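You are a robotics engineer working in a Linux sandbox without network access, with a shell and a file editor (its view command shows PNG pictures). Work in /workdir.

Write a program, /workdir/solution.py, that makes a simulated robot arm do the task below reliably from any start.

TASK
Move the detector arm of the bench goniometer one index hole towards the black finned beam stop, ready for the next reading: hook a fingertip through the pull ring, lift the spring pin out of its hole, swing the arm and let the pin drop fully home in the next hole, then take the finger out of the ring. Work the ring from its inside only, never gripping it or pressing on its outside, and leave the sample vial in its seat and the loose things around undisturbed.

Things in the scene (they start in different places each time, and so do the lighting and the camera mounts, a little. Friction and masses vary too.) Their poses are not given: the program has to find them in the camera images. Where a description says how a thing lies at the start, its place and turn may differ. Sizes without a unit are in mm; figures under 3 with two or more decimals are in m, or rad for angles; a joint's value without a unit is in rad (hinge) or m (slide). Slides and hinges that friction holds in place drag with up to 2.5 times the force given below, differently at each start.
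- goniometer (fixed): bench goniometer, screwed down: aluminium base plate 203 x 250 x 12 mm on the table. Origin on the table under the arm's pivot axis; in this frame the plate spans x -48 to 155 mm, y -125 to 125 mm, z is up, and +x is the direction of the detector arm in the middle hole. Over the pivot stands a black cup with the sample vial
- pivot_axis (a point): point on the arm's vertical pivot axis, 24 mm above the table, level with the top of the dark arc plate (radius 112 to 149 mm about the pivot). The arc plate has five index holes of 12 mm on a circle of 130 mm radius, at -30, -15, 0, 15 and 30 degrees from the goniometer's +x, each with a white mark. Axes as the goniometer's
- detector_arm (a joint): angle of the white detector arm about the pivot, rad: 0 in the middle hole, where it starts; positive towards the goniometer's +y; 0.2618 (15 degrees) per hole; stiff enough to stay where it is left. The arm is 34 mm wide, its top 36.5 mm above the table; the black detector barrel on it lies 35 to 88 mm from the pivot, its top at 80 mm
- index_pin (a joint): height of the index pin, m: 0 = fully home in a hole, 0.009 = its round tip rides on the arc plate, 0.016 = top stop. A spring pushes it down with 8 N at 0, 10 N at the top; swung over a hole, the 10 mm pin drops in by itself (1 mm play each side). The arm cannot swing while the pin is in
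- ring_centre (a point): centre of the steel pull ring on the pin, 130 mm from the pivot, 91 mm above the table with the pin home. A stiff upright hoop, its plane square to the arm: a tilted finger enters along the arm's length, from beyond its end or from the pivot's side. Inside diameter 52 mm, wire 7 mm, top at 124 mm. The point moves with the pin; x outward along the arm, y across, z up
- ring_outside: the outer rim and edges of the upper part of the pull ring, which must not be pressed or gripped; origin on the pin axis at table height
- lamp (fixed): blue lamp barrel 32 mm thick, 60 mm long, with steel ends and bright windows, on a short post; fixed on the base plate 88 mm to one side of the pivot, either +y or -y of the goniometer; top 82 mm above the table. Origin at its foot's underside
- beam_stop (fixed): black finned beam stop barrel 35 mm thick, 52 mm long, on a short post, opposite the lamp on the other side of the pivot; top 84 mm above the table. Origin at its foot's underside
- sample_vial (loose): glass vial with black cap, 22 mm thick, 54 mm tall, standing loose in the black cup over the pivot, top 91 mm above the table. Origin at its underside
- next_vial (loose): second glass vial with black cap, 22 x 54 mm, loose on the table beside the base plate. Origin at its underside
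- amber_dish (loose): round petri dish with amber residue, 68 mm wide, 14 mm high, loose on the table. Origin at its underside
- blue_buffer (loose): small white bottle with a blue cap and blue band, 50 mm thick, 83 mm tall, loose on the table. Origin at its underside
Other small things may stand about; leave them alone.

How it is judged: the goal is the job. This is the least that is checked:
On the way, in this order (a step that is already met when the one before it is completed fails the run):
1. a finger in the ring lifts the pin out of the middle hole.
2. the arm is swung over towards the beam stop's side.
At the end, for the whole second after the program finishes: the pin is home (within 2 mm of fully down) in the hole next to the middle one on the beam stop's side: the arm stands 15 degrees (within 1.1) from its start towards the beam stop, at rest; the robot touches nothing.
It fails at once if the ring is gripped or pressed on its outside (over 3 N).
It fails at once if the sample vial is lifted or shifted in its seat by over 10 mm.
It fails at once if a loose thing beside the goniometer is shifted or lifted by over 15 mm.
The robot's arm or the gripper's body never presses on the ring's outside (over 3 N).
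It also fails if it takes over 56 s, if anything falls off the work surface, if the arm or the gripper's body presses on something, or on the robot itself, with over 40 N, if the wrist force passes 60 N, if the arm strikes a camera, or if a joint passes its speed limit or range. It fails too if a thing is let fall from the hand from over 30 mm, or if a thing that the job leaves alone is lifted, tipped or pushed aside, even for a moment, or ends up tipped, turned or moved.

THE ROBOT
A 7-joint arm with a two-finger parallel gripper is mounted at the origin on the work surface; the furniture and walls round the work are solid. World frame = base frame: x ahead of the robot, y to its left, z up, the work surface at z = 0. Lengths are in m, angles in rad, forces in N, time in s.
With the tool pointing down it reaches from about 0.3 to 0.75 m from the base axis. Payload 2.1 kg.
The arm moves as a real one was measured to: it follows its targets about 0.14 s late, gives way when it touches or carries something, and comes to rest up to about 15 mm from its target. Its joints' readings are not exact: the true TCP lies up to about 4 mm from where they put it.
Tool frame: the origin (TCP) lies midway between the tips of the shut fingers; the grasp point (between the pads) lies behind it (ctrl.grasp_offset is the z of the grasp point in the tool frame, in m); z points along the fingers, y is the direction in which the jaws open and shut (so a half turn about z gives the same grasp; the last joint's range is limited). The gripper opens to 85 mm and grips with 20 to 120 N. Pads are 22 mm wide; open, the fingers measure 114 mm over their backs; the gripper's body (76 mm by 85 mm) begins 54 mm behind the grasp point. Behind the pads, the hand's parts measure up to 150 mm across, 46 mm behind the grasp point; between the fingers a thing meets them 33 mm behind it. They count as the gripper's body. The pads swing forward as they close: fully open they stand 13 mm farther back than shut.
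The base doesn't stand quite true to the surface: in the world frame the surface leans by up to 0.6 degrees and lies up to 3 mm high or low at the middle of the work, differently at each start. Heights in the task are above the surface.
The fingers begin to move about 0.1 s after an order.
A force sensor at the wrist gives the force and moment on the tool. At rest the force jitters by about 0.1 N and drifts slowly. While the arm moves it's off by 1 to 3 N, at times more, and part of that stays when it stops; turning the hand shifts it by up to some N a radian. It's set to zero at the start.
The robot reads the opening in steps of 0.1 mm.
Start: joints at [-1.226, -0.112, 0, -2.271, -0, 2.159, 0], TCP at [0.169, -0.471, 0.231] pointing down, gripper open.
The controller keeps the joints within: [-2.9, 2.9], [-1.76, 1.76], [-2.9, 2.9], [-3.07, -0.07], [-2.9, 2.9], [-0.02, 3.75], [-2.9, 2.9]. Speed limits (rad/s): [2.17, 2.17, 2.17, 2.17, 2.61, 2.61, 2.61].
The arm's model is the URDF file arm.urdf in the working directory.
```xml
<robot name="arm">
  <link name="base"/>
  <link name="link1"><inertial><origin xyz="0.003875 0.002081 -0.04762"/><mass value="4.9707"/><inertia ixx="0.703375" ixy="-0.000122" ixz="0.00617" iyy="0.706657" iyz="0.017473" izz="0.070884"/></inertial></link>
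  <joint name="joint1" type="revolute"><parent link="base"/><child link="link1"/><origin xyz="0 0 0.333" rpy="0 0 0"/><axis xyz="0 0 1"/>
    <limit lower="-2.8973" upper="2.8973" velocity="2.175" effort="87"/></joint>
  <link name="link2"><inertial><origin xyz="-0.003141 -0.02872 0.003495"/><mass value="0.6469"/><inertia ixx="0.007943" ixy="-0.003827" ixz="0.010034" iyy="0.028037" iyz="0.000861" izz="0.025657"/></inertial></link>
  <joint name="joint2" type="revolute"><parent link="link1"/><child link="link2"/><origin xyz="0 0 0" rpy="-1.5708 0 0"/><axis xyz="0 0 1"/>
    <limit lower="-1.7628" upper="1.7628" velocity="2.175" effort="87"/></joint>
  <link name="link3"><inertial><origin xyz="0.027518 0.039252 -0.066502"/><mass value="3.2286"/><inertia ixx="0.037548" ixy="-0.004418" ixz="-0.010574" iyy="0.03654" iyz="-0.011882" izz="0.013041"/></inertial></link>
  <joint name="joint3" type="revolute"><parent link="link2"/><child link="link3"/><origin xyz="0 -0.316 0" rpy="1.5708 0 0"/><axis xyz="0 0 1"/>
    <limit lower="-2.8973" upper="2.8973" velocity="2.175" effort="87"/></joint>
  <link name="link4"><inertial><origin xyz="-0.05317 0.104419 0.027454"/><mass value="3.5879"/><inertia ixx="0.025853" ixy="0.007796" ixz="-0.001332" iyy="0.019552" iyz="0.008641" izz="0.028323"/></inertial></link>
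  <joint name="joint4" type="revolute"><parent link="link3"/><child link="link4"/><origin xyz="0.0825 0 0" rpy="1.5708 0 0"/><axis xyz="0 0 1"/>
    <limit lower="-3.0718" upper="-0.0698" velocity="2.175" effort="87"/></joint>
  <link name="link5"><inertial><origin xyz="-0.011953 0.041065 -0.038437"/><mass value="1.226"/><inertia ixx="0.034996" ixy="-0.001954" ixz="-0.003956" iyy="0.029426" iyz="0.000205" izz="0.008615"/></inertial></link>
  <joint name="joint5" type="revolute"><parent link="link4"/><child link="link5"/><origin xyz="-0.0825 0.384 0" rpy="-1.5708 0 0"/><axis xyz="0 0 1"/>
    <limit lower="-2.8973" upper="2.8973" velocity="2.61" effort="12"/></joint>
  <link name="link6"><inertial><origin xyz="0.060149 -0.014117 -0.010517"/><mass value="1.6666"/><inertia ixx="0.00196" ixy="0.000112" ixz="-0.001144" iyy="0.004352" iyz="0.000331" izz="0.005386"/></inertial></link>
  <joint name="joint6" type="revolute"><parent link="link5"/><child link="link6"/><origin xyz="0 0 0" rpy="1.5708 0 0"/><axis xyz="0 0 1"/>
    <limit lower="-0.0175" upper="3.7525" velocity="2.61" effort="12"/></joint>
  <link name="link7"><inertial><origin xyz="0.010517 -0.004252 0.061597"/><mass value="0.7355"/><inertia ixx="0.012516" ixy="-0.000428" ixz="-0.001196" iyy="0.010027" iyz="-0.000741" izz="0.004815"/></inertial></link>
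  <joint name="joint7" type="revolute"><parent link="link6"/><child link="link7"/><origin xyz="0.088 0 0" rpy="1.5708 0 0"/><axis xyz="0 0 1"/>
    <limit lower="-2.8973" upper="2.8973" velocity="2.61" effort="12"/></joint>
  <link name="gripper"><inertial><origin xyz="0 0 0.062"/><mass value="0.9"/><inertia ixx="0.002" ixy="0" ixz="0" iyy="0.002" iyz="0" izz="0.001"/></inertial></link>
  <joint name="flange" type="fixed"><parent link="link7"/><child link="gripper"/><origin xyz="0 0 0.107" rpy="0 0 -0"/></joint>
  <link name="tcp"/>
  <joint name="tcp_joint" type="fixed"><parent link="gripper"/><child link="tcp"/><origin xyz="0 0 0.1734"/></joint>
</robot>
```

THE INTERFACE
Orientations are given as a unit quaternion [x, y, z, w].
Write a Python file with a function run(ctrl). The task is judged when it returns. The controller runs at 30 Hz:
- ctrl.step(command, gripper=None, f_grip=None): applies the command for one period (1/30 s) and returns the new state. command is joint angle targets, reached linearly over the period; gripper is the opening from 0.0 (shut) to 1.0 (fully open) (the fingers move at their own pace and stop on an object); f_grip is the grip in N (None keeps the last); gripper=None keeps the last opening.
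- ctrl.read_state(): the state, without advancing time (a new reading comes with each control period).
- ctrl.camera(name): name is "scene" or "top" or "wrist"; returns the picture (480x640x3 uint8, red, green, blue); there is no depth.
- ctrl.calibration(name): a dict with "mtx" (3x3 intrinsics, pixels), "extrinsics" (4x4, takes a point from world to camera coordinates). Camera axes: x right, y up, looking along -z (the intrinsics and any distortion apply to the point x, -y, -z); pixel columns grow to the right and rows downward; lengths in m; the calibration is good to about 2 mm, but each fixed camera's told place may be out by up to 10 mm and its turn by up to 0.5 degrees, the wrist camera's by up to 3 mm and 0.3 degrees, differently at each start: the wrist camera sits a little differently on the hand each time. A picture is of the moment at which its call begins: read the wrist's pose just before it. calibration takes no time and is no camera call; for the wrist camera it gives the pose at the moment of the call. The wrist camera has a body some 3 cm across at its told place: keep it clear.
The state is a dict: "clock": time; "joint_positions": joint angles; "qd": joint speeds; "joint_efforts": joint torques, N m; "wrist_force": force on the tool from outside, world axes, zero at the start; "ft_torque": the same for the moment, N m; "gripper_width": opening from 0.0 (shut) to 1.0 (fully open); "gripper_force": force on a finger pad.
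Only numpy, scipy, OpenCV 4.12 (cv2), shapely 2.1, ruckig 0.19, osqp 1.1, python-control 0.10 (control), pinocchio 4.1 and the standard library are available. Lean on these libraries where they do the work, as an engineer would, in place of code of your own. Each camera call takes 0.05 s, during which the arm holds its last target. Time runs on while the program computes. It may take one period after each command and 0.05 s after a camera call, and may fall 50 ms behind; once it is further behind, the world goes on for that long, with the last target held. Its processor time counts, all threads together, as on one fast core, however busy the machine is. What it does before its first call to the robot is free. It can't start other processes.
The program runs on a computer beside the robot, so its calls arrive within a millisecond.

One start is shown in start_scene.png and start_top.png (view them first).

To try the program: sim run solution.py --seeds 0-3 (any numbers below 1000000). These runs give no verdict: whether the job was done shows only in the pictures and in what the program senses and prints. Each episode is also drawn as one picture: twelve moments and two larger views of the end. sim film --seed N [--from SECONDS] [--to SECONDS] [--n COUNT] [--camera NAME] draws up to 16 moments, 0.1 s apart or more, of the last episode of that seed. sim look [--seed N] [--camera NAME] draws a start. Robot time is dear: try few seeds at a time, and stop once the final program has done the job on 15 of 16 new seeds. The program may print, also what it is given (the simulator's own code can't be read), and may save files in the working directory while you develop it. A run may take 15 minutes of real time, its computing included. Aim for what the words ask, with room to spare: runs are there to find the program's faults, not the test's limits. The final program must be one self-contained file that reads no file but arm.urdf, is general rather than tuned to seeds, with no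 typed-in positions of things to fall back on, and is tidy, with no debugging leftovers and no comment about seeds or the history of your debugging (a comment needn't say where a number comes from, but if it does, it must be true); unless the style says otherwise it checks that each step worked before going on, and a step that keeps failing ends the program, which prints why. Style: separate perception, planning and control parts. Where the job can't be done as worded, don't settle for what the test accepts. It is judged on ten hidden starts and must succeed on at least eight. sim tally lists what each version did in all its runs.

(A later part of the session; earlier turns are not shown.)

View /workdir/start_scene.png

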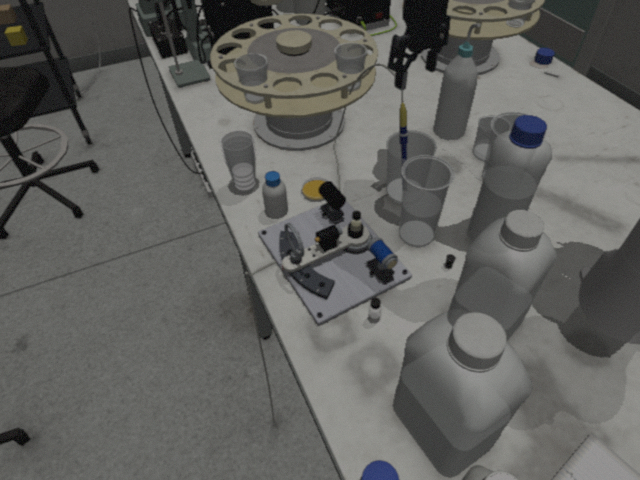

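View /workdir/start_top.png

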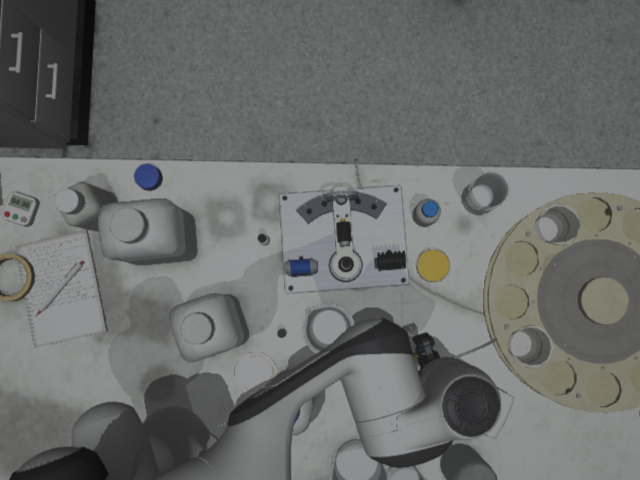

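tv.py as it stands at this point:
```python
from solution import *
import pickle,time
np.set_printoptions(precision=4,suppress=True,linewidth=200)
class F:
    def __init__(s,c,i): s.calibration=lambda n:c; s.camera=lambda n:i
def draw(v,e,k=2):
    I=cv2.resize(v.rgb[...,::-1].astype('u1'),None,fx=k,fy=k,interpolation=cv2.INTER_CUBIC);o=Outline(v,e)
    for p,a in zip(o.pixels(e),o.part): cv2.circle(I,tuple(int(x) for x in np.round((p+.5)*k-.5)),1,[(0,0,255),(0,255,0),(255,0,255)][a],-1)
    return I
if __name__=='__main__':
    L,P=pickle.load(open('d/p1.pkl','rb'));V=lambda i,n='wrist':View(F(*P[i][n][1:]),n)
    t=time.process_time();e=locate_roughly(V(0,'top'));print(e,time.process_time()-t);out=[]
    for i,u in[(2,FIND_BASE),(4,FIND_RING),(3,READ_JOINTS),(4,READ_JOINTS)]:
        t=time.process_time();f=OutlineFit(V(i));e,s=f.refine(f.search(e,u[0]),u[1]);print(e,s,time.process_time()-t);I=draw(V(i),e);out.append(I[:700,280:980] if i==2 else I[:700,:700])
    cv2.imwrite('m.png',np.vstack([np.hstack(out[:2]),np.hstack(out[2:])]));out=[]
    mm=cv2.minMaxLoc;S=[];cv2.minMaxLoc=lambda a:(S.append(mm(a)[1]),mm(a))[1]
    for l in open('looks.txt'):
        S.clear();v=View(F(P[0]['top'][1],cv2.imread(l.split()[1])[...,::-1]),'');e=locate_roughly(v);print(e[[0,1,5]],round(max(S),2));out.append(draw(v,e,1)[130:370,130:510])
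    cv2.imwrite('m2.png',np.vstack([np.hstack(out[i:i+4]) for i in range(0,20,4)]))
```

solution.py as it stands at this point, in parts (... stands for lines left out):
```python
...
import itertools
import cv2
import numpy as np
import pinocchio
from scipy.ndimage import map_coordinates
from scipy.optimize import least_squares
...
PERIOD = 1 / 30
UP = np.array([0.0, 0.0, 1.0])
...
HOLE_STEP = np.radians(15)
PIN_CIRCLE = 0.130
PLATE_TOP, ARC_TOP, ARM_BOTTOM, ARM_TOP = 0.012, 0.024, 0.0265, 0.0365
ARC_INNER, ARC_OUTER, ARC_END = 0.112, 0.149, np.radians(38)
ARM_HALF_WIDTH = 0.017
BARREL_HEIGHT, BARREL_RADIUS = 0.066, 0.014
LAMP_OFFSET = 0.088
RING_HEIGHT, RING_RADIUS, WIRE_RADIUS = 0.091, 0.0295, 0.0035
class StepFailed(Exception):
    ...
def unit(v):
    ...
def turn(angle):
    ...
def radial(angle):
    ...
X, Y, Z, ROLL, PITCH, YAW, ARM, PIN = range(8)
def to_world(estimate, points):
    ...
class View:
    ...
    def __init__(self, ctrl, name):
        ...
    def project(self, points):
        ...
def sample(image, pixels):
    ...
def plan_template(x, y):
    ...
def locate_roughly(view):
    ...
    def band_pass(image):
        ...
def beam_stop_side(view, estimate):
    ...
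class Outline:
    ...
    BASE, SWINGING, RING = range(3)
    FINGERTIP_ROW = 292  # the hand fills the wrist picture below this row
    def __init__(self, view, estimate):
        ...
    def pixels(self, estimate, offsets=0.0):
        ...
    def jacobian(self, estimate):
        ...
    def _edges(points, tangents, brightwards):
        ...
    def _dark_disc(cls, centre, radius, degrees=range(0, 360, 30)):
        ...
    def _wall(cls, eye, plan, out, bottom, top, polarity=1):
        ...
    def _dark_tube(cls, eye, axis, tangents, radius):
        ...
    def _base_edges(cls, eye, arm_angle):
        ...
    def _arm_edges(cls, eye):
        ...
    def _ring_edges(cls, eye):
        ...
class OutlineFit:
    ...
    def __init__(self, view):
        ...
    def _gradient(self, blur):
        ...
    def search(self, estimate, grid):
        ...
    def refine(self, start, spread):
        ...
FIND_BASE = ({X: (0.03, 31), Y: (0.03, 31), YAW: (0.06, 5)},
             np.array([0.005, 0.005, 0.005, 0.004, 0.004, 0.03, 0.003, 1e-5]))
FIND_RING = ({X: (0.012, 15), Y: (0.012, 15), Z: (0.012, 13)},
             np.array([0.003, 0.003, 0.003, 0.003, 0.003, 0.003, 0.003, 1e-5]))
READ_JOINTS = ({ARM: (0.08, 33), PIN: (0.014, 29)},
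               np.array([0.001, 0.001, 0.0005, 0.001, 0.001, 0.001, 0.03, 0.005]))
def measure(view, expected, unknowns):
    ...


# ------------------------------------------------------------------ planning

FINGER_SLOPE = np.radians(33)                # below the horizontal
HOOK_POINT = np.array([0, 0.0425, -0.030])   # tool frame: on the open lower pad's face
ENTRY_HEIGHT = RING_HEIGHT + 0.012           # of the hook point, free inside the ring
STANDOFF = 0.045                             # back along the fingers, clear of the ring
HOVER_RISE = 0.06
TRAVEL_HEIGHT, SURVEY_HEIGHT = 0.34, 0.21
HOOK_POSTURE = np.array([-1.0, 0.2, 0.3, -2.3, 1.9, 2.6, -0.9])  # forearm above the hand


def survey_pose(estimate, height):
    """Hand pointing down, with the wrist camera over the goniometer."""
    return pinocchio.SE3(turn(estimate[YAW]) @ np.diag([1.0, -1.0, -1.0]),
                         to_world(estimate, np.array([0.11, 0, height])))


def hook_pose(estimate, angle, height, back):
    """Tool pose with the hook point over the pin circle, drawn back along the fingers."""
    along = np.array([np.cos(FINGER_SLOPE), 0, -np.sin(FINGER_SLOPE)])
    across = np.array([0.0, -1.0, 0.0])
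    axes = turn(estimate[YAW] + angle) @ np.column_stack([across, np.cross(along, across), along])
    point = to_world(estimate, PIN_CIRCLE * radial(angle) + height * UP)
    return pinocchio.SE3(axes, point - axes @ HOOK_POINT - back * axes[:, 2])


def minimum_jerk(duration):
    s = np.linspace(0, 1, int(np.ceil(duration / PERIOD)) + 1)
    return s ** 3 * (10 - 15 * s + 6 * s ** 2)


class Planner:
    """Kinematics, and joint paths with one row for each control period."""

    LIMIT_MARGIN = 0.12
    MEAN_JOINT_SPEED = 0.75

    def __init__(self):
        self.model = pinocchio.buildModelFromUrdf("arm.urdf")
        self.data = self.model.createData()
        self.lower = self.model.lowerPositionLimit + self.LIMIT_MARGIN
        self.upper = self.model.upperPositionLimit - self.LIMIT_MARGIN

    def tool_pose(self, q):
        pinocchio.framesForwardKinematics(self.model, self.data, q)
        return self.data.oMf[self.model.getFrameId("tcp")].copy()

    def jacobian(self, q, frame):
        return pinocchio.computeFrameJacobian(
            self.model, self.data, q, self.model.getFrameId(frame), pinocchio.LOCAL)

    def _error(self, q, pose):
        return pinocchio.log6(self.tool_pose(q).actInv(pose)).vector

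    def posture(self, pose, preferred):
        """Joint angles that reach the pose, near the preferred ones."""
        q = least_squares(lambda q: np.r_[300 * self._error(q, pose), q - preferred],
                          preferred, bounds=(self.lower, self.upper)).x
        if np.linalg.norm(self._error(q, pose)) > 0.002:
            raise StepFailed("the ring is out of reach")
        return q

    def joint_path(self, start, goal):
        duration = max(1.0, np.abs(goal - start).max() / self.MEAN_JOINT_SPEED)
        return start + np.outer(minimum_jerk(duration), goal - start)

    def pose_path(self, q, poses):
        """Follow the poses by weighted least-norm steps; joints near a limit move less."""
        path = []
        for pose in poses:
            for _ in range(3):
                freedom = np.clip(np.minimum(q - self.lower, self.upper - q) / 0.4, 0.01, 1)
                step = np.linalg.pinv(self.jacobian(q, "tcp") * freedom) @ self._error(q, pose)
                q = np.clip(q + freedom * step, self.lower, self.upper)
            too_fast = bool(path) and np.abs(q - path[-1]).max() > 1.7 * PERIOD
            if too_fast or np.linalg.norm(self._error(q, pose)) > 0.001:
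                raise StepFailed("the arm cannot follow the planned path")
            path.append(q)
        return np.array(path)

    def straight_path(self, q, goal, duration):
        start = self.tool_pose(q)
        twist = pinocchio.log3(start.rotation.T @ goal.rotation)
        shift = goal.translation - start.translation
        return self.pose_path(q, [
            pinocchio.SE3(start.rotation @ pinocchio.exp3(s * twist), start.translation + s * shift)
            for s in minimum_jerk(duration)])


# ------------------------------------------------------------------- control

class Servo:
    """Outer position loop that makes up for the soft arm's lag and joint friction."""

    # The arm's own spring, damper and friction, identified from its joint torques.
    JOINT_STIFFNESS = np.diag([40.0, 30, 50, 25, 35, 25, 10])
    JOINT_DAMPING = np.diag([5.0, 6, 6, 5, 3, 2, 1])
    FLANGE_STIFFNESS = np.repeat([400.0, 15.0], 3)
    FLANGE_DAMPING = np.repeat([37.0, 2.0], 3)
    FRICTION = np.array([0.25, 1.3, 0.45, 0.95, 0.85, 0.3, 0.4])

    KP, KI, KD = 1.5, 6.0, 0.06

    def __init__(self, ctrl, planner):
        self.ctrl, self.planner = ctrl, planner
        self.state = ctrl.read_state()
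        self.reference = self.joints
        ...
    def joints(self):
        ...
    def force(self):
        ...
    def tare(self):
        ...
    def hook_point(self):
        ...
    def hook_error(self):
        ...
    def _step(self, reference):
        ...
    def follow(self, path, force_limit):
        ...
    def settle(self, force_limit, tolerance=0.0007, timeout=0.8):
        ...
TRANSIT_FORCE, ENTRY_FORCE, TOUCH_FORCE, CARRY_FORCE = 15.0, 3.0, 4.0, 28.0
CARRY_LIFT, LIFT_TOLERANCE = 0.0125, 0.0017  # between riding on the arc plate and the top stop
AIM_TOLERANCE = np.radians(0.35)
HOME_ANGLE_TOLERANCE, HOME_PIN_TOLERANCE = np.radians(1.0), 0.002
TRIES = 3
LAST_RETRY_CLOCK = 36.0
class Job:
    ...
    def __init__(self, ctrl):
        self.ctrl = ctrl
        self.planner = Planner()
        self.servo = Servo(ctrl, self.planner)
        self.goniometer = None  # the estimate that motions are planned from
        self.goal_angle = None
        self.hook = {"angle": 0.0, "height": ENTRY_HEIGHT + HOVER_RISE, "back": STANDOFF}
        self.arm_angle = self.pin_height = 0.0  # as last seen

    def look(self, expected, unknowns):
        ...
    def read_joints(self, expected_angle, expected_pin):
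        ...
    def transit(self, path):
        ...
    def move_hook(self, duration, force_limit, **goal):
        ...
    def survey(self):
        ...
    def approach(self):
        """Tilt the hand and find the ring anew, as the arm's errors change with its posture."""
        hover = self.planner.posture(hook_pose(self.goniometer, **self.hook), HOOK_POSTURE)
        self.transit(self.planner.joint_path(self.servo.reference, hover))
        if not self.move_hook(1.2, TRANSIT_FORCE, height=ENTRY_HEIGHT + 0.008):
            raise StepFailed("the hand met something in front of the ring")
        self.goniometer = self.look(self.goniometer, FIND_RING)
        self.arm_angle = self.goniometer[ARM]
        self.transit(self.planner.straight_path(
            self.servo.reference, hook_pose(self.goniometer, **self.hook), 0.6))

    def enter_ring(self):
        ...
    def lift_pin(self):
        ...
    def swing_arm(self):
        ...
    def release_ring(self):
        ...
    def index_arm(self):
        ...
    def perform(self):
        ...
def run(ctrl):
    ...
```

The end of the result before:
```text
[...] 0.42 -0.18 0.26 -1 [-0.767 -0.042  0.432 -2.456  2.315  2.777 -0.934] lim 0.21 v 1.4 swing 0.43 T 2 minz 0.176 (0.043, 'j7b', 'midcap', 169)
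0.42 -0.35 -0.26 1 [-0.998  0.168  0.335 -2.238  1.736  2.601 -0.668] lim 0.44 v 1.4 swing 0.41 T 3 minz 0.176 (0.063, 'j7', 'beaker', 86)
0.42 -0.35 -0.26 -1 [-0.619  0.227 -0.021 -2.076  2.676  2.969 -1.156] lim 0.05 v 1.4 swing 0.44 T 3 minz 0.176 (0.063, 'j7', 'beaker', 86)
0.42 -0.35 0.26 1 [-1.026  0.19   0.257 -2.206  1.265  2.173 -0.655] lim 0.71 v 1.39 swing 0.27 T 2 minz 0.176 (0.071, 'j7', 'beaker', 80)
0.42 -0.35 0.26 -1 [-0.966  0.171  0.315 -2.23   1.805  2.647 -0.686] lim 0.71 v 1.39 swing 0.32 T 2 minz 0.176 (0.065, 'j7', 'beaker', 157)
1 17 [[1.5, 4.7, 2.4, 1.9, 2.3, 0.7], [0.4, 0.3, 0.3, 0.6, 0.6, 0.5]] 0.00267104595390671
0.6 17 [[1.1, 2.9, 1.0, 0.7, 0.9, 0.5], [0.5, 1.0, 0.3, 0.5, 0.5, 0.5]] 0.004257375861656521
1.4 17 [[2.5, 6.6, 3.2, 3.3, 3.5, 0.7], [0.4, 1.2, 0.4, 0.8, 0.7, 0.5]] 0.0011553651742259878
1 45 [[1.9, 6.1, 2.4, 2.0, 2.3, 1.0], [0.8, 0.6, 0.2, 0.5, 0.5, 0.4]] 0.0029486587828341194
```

```bash
cd /workdir; python - <<'E'
s=open('solution.py').read()
a=s.index('def hook_pose');b=s.index('def minimum_jerk')
s=s[:a]+'''def hand_skew(estimate, goal_angle):
    """Turn of the hand in the pad's plane that keeps the wrist off its limits in the swing."""
    lead = estimate[YAW] + min(goal_angle, 0.0) - np.arctan2(estimate[Y], estimate[X])
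    return float(np.clip((LEAST_LEAD - lead) * np.cos(FINGER_SLOPE), 0.0, MOST_SKEW))


def hook_pose(estimate, angle, height, back, skew):
    """Tool pose with the hook point over the pin circle, drawn back along the fingers."""
    along = np.array([np.cos(FINGER_SLOPE), 0, -np.sin(FINGER_SLOPE)])
    across = np.array([0.0, -1.0, 0.0])
    axes = (turn(estimate[YAW] + angle) @ np.column_stack([across, np.cross(along, across), along])
            @ pinocchio.rpy.rpyToMatrix(0.0, -skew, 0.0))
    point = to_world(estimate, PIN_CIRCLE * radial(angle) + height * UP)
    return pinocchio.SE3(axes, point - axes @ HOOK_POINT - back * axes[:, 2])


'''+s[b:]
s=s.replace('STANDOFF = 0.045 ','STANDOFF = 0.040 ')
s=s.replace('HOVER_RISE = 0.06\n','HOVER_RISE = 0.06\nLEAST_LEAD = 0.3                             # of the hand\'s heading over its bearing from the base\nMOST_SKEW = 0.33\n')
s=s.replace('''self.hook = {"angle": 0.0, "height": ENTRY_HEIGHT + HOVER_RISE, "back": STANDOFF}''','''self.hook = None        # where the hand was last sent, as arguments of hook_pose''')
s=s.replace('''        hover = self.planner.posture''','''        self.hook = {"angle": 0.0, "height": ENTRY_HEIGHT + HOVER_RISE, "back": STANDOFF,
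                     "skew": hand_skew(self.goniometer, self.goal_angle)}
        hover = self.planner.posture''')
s=s.replace('KP, KI, KD = 1.5, 6.0, 0.06','KP, KI, KD = 2.0, 7.0, 0.08')
open('solution.py','w').write(s)
t=open('tp.py').read()
t=t.replace("    try:\n","    hook_pose=lambda e,*h:S.hook_pose(e,*h,hand_skew(e,s*.26))\n    try:\n")
open('tp.py','w').write(t)
E
OMP_NUM_THREADS=1 python tp.py
cat > dbg_tail.py <<'E'

import pickle
_run=run;_LOG=[];_V=[];_ref=OutlineFit.refine;_st=Servo._step;_mh=Job.move_hook
np.set_printoptions(precision=1,suppress=True,linewidth=200)
def _r(s,a,b):
    e,u=_ref(s,a,b);_V.append((s.view.rgb.astype('u1'),dict(mtx=s.view.intrinsics,extrinsics=s.view.extrinsics),e));print('   see',e[:3]*1e3,'yaw %.1f arm %.2f pin %.1f sup %.2f'%(np.degrees(e[5]),np.degrees(e[6]),e[7]*1e3,u));return e,u
def _s(s,r):
    _st(s,r);_LOG.append(np.r_[s.state['clock'],s.hook_point()*1e3,s.hook_error()*1e3,s.force,s.state['gripper_force'],s.state['gripper_width']*85])
def _m(s,d,f,**g):
    n=len(_LOG);r=_mh(s,d,f,**g);L=np.array(_LOG[n:]);print('%.1f'%L[-1,0],{k:round(float(v),3) for k,v in g.items()},r,'err %.1f'%np.linalg.norm(L[:,4:7],axis=1).max(),'Fmax %.1f'%np.linalg.norm(L[:,7:10],axis=1).max(),L[-1,7:]);return r
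OutlineFit.refine=_r;Servo._step=_s;Job.move_hook=_m
def run(ctrl):
    try:_run(ctrl)
    finally:
        n='d/r_%d.pkl'%(ctrl.calibration('top')['extrinsics'][0,3]*-1e6);print('file',n);pickle.dump((np.array(_LOG),_V),open(n,'wb'))
E
cat solution.py dbg_tail.py > dbg.py; sim run dbg.py --seeds 0 | tee o.txt
```

```text
0.34 -0.18 -0.26 1 [-0.925 -0.264  0.459 -2.713  2.02   2.525 -0.73 ] lim 0.1 v 1.4 swing 0.4 T 3 minz 0.173 (0.01, 'j7', 'midcap', 82)
0.34 -0.18 -0.26 -1 [-0.86  -0.214  0.314 -2.666  2.354  2.686 -0.78 ] lim 0.19 v 1.4 swing 0.38 T 2 minz 0.172 (0.016, 'j7b', 'blue', 170)
0.34 -0.18 0.26 1 [-0.876 -0.271  0.323 -2.737  1.567  2.22  -0.752] lim 0.21 v 1.39 swing 0.32 T 2 minz 0.173 (-0.012, 'cam', 'mid', 169)
0.34 -0.18 0.26 -1 [-0.783 -0.254  0.374 -2.699  2.224  2.661 -0.851] lim 0.21 v 1.39 swing 0.37 T 2 minz 0.173 (0.007, 'cam', 'mid', 69)
0.34 -0.35 -0.26 1 [-1.065  0.023  0.27  -2.423  1.709  2.474 -0.714] lim 0.5 v 1.41 swing 0.37 T 2 minz 0.173 (0.028, 'fl', 'beaker', 73)
0.34 -0.35 -0.26 -1 [-0.94   0.078  0.203 -2.303  2.488  2.867 -1.052] lim 0.11 v 1.4 swing 0.45 T 2 minz 0.173 (0.027, 'fl', 'beaker', 171)
0.34 -0.35 0.26 1 [-1.101  0.06   0.2   -2.372  1.238  2.078 -0.738] lim 0.53 v 1.39 swing 0.27 T 2 minz 0.173 (0.025, 'cam', 'beaker', 165)
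0.34 -0.35 0.26 -1 [-1.04   0.025  0.257 -2.42   1.773  2.521 -0.724] lim 0.53 v 1.39 swing 0.31 T 2 minz 0.173 (0.028, 'fl', 'beaker', 163)
0.42 -0.18 -0.26 1 [-0.918 -0.02   0.509 -2.465  1.958  2.602 -0.701] lim 0.16 v 1.4 swing 0.44 T 3 minz 0.173 (0.049, 'j7', 'mid', 84)
0.42 -0.18 -0.26 -1 [-0.847 -0.005  0.371 -2.435  2.385  2.745 -0.811] lim 0.19 v 1.39 swing 0.43 T 2 minz 0.172 (0.052, 'j7', 'mid', 170)
0.42 -0.18 0.26 1 [-0.872 -0.063  0.436 -2.521  1.613  2.346 -0.726] lim 0.43 v 1.39 swing 0.34 T 2 minz 0.173 (0.033, 'cam', 'big', 132)
0.42 -0.18 0.26 -1 [-0.77  -0.023  0.437 -2.441  2.329  2.781 -0.952] lim 0.21 v 1.39 swing 0.43 T 2 minz 0.173 (0.043, 'j7b', 'midcap', 171)
0.42 -0.35 -0.26 1 [-0.99   0.183  0.334 -2.226  1.743  2.608 -0.675] lim 0.44 v 1.4 swing 0.41 T 3 minz 0.173 (0.063, 'j7', 'beaker', 85)
0.42 -0.35 -0.26 -1 [-0.892  0.238  0.244 -2.098  2.363  2.912 -0.912] lim 0.23 v 1.4 swing 0.47 T 2 minz 0.173 (0.061, 'j7', 'beaker', 157)
0.42 -0.35 0.26 1 [-1.02   0.198  0.261 -2.203  1.271  2.182 -0.658] lim 0.72 v 1.39 swing 0.27 T 2 minz 0.173 (0.071, 'j7', 'beaker', 79)
0.42 -0.35 0.26 -1 [-0.962  0.185  0.317 -2.218  1.812  2.654 -0.693] lim 0.72 v 1.39 swing 0.32 T 2 minz 0.173 (0.065, 'j7', 'beaker', 157)
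1 17 [[1.3, 4.1, 2.1, 1.8, 2.0, 0.6], [0.4, 0.4, 0.4, 0.6, 0.5, 0.4]] 0.004227298423857809
0.6 17 [[1.0, 2.5, 0.9, 0.7, 0.9, 0.5], [0.4, 0.8, 0.3, 0.5, 0.5, 0.4]] 0.00545898465295235
1.4 17 [[2.0, 5.6, 2.6, 3.0, 3.1, 0.7], [0.4, 0.9, 0.4, 0.6, 0.5, 0.4]] 0.004579426202875729
1 45 [[1.6, 5.7, 2.6, 1.9, 1.6, 1.0], [0.7, 1.3, 0.4, 0.1, 0.3, 0.2]] 0.0018206250224222637
seed 0: ran (29.41 s, 0.07 s of it while the program computed)
  peaks (forces smoothed over 0.04 s; joint_speed as a share of its limit): {'wrist_N': 10.94, 'joint_speed': 0.54}
  printed:
       see [ 370.6 -301.     1. ] yaw -11.9 arm 0.03 pin 0.0 sup 0.87
    9.7 {'height': 0.111} True err 3.7 Fmax 2.3 [ 0.1 -0.3  0.3  0.  85. ]
       see [ 372.5 -301.9    2.6] yaw -12.0 arm -0.10 pin -0.0 sup 0.70
    11.5 {'angle': -0.002, 'height': 0.103} True err 2.8 Fmax 1.6 [ 0.2 -0.2 -0.1  0.  85. ]
    13.5 {'back': 0.0} True err 2.6 Fmax 1.4 [-0.2  0.1  0.5  0.  85. ]
    14.7 {'height': 0.129} False err 2.2 Fmax 4.2 [ 0.7 -0.8 -4.1  1.7 85. ]
    16.8 {'height': 0.128} True err 3.9 Fmax 10.1 [-0.2  1.5 -9.9  4.3 85. ]
       see [ 372.9 -302.2    2.6] yaw -12.0 arm -0.15 pin 10.7 sup 0.66
    17.5 {'height': 0.13} True err 0.7 Fmax 10.4 [ -0.2   1.5 -10.2   4.4  85. ]
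       see [ 372.9 -302.2    2.6] yaw -12.0 arm -0.16 pin 13.5 sup 0.66
    20.4 {'angle': 0.263} True err 1.8 Fmax 10.8 [-2.7 -1.  -9.8  4.9 85. ]
       see [ 372.9 -301.4    2.6] yaw -12.0 arm 14.28 pin 12.9 sup 0.62
    21.2 {'angle': 0.275} True err 0.6 Fmax 10.8 [-2.9 -1.3 -9.8  5.  85. ]
       see [ 372.9 -301.3    2.6] yaw -12.0 arm 15.09 pin 13.0 sup 0.69
    24.1 {'height': 0.106} True err 5.1 Fmax 10.5 [ 0.   0.5  0.3  0.  85. ]
       see [ 372.5 -301.5    2.6] yaw -12.0 arm 15.09 pin -0.8 sup 0.65
    25.2 {'angle': 0.263, 'height': 0.102} True err 2.3 Fmax 1.5 [-0.2  0.4  0.5  0.  85. ]
    26.8 {'back': 0.04} True err 1.7 Fmax 1.4 [-0.3  0.1  0.3  0.  85. ]
       see [ 372.5 -301.5    2.6] yaw -12.0 arm 15.14 pin -0.9 sup 0.79
    28.1 {'height': 0.163} True err 3.5 Fmax 2.1 [-0.3  0.3  0.6  0.  85. ]
    Done: detector arm at 15.1 degrees, pin at -0.9 mm
    file d/r_283749.pkl
seed 0 drawn, picture: /workdir/pics/film_3_0.png
1 run
```

```bash
cd /workdir; cat > sh.py <<'E'
from tv import *
import sys
fs=[l.split()[1] for l in open('o.txt') if l.strip().startswith('file')];out=[]
for f in fs:
    L,V=pickle.load(open(f,'rb'))
    for i in eval(sys.argv[1]):
        I,c,e=V[i];out.append(draw(View(F(c,I),''),e)[150:750,60:620])
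n=int(sys.argv[2]);out+=[out[0]*0]*(-len(out)%n)
cv2.imwrite('m.png',np.vstack([np.hstack(out[i:i+n]) for i in range(0,len(out),n)]))
E
python sh.py "[1,2,3,5,6,7]" 3
```

View /workdir/m.png

View /workdir/pics/film_3_0.png

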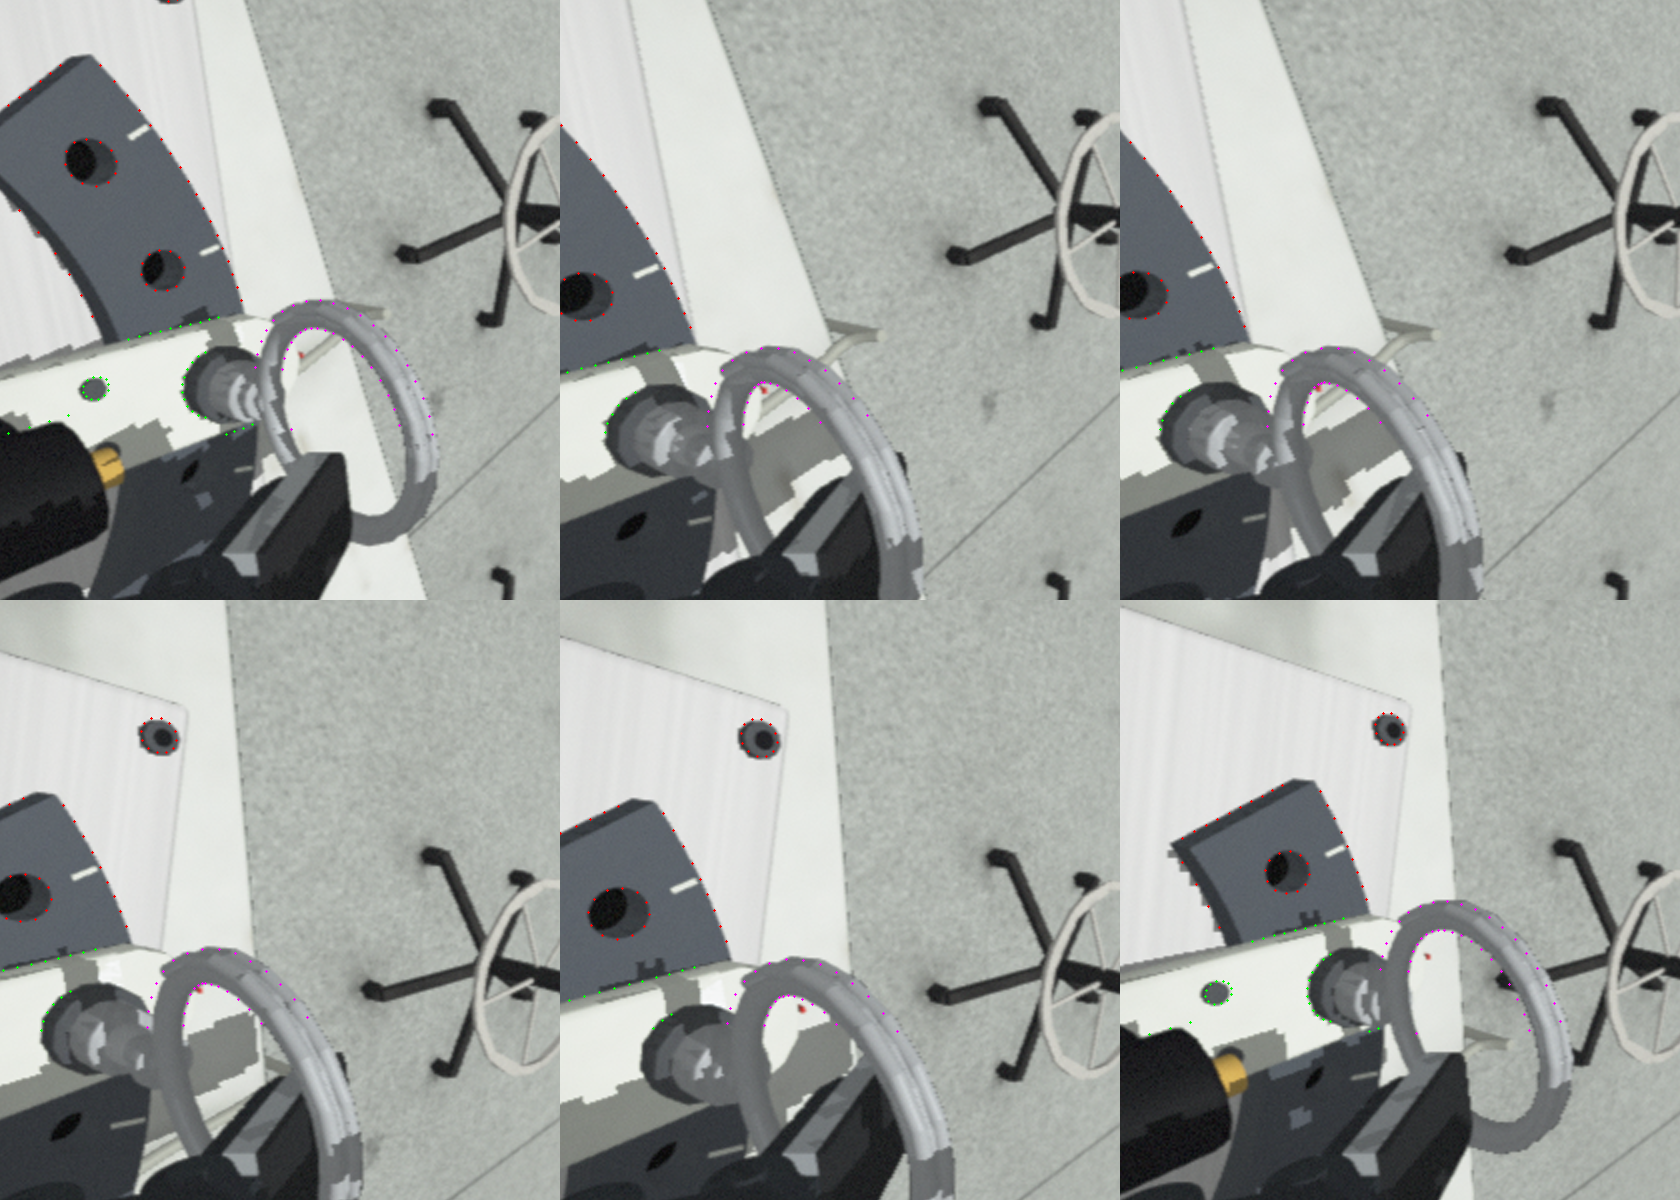

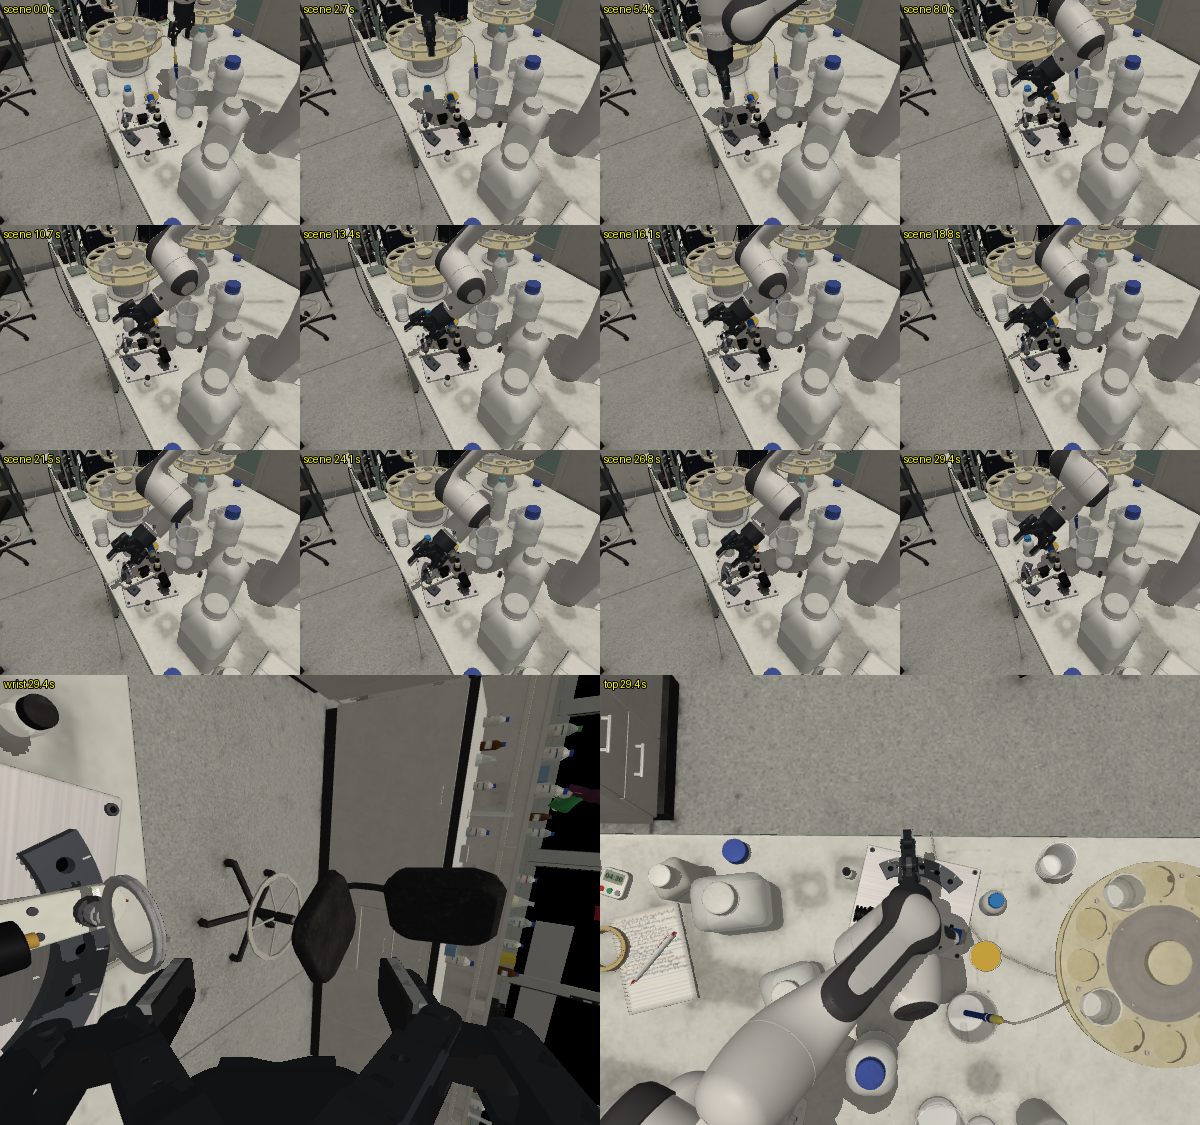

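```bash
cd /workdir; python -c "
import pickle,cv2,numpy as np
L,V=pickle.load(open('d/r_283749.pkl','rb'))
cv2.imwrite('m.png',np.hstack([cv2.convertScaleAbs(cv2.resize(V[i][0][230:430,90:250,::-1],None,fx=5,fy=5,interpolation=cv2.INTER_CUBIC),alpha=1.35) for i in (5,6)]))
np.set_printoptions(precision=1,suppress=True,linewidth=200)
print(L[(L[:,0]>14.2)&(L[:,0]<24.2)][::5])"; sim film --seed 0 --from 13 --to 24 --n 4 --camera scene
```

View /workdir/m.png

```text
[[  14.2  500.2 -330.1  109.8   -0.1    0.8    0.1    0.     0.4    0.8    0.    85. ]
 [  14.4  500.8 -329.8  112.6   -0.6    0.5    0.3    0.    -0.     0.5    0.    85. ]
 [  14.5  500.9 -329.6  116.2   -0.8    0.2    0.2    0.4   -0.1   -0.     0.8   85. ]
 [  14.7  499.8 -328.8  117.4    0.4   -0.6    2.     0.7   -0.7   -4.4    1.8   85. ]
 [  14.9  499.8 -328.7  117.5    0.4   -0.6    2.1    0.8   -1.1   -5.     1.9   85. ]
 [  15.   499.8 -328.8  117.7    0.4   -0.6    2.9    0.8   -1.    -6.8    2.7   85. ]
 [  15.2  499.8 -328.8  118.6    0.3   -0.6    3.9    1.2   -0.9   -8.7    3.3   85. ]
 [  15.4  499.8 -328.8  122.7    0.4   -0.6    2.2    1.2   -1.2   -9.2    3.5   85. ]
 [  15.5  499.9 -328.8  125.9    0.3   -0.6    1.3    1.    -0.9   -9.4    3.7   85. ]
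 [  15.7  499.9 -328.9  127.3    0.3   -0.5    1.6    1.6   -0.2   -9.5    3.9   85. ]
 [  15.9  499.9 -329.   128.7    0.3   -0.4    1.     0.6    0.4   -9.7    4.    85. ]
 [  16.   499.9 -329.   128.8    0.3   -0.4    1.     0.6    0.3   -9.6    3.9   85. ]
 [  16.2  499.9 -329.   128.8    0.3   -0.4    1.     0.5    0.5   -9.8    4.    85. ]
 [  16.4  499.9 -329.   128.8    0.3   -0.4    1.     0.6    0.5  -10.     4.    85. ]
 [  16.5  500.  -329.   129.     0.2   -0.4    0.8    0.1    1.1   -9.9    4.2   85. ]
 [  16.7  500.  -329.1  129.1    0.2   -0.3    0.7    0.2    1.4   -9.8    4.2   85. ]
 [  16.9  500.  -329.1  129.2    0.2   -0.3    0.6    0.1    1.4  -10.     4.3   85. ]
 [  17.1  500.1 -329.1  129.9    0.1   -0.3    0.5   -0.4    1.5   -9.7    4.5   85. ]
 [  17.3  500.1 -329.1  132.     0.1   -0.3   -0.5   -0.5    1.5  -10.1    4.5   85. ]
 [  17.4  500.  -329.1  132.     0.2   -0.3   -0.4   -0.1    1.4  -10.1    4.3   85. ]
 [  17.6  500.  -329.1  132.     0.2   -0.3   -0.4   -0.2    1.6  -10.1    4.4   85. ]
 [  17.8  500.  -329.1  132.     0.3   -0.1   -0.4   -0.1    1.7  -10.2    4.3   85. ]
 [  18.   500.  -328.9  132.     0.4    0.5   -0.3   -0.1    0.7   -9.6    4.2   85. ]
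 [  18.1  500.  -328.6  131.8    0.7    1.6   -0.1   -0.3   -1.2   -9.7    4.1   85. ]
 [  18.3  500.6 -325.9  131.4    0.5    1.     0.3   -0.2   -1.5   -9.6    4.2   85. ]
 [  18.5  501.1 -322.4  131.7    0.5    0.5   -0.    -0.3   -1.1  -10.1    4.3   85. ]
 [  18.6  501.6 -318.9  131.7    0.4    0.5    0.    -0.8   -0.6  -10.     4.3   85. ]
 [  18.8  502.1 -314.6  131.7    0.4    0.2    0.    -0.    -0.6   -9.2    4.3   85. ]
 [  19.   502.4 -310.5  131.6    0.4    0.1    0.    -0.6   -1.2   -9.9    4.3   85. ]
 [  19.1  502.6 -306.5  131.5    0.4    0.1    0.1   -1.1   -1.7   -9.6    4.3   85. ]
 [  19.3  502.7 -302.9  131.5    0.4    0.     0.2   -1.6   -1.3   -9.8    4.3   85. ]
 [  19.5  502.7 -299.9  131.4    0.4    0.     0.3   -1.3   -1.1  -10.     4.4   85. ]
 [  19.6  502.7 -297.8  131.4    0.4    0.1    0.4   -1.1   -0.5   -9.9    4.5   85. ]
 [  19.8  502.6 -296.3  131.3    0.3    0.2    0.5   -1.6   -1.1   -9.6    4.6   85. ]
 [  20.   502.7 -295.8  131.2    0.2    0.4    0.5   -2.1   -1.3   -9.6    4.7   85. ]
 [  20.1  502.7 -295.7  131.2    0.2    0.4    0.5   -2.4   -1.3   -9.5    4.8   85. ]
 [  20.3  502.7 -295.6  131.2    0.2    0.4    0.5   -2.6   -1.    -9.7    4.9   85. ]
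 [  20.5  502.7 -295.4  131.2    0.2    0.2    0.5   -2.6   -1.1  -10.     5.    85. ]
 [  20.7  502.7 -295.1  131.3    0.2    0.2    0.4   -2.1   -1.3  -10.3    4.9   85. ]
 [  20.9  502.6 -294.   131.6    0.2   -0.1    0.1   -2.6   -1.4   -9.8    4.9   85. ]
 [  21.   502.6 -293.8  131.6    0.2    0.1    0.1   -2.9   -1.2   -9.9    4.9   85. ]
 [  21.2  502.7 -293.7  131.6    0.1    0.1    0.1   -3.    -1.3   -9.8    5.    85. ]
 [  21.4  502.7 -293.7  131.6    0.1    0.1    0.1   -3.3   -1.1   -9.6    5.    85. ]
 [  21.6  502.7 -293.7  131.6    0.1    0.1   -0.4   -3.1   -1.2   -9.8    5.    85. ]
 [  21.7  502.6 -293.7  131.6    0.2    0.1   -1.6   -3.    -1.3   -9.7    4.9   85. ]
 [  21.9  502.6 -293.3  129.9    0.2   -0.2   -2.1   -2.5   -1.6   -8.7    4.7   85. ]
 [  22.1  502.4 -292.1  125.8    0.4   -1.5   -0.9   -1.5   -1.4   -8.6    4.2   85. ]
 [  22.2  502.5 -292.4  123.4    0.2   -1.1   -2.    -3.1   -0.4   -6.2    3.6   85. ]
 [  22.4  502.5 -293.2  119.8    0.2   -0.4   -2.1   -2.5   -0.4   -6.3    3.5   85. ]
 [  22.6  503.3 -293.8  117.    -0.6    0.3   -2.7   -5.6    1.2   -1.     2.3   85. ]
 [  22.7  503.9 -293.9  116.    -1.2    0.4   -4.7   -2.1    0.6    0.5    0.7   85. ]
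 [  22.9  505.3 -294.1  112.9   -2.6    0.5   -3.5    0.2    0.7    1.1    0.    85. ]
 [  23.1  504.7 -293.3  110.1   -2.    -0.2   -1.8   -0.3    0.1    0.6    0.    85. ]
 [  23.2  504.4 -293.8  110.    -1.7    0.3   -2.    -0.4    0.2    0.6    0.    85. ]
 [  23.4  504.1 -294.   110.    -1.4    0.5   -1.9   -0.2    0.4    0.6    0.    85. ]
 [  23.6  503.6 -293.7  109.3   -0.9    0.2   -1.3    0.     0.5    0.6    0.    85. ]
 [  23.7  503.4 -293.7  109.    -0.7    0.2   -1.    -0.3    0.2    0.6    0.    85. ]
 [  23.9  503.1 -293.7  108.7   -0.4    0.1   -0.7   -0.     0.1    0.8    0.    85. ]
 [  24.1  503.  -293.6  108.5   -0.3    0.    -0.5   -0.2    0.4    0.2    0.    85. ]]
picture: /workdir/pics/part_0_0.png
```

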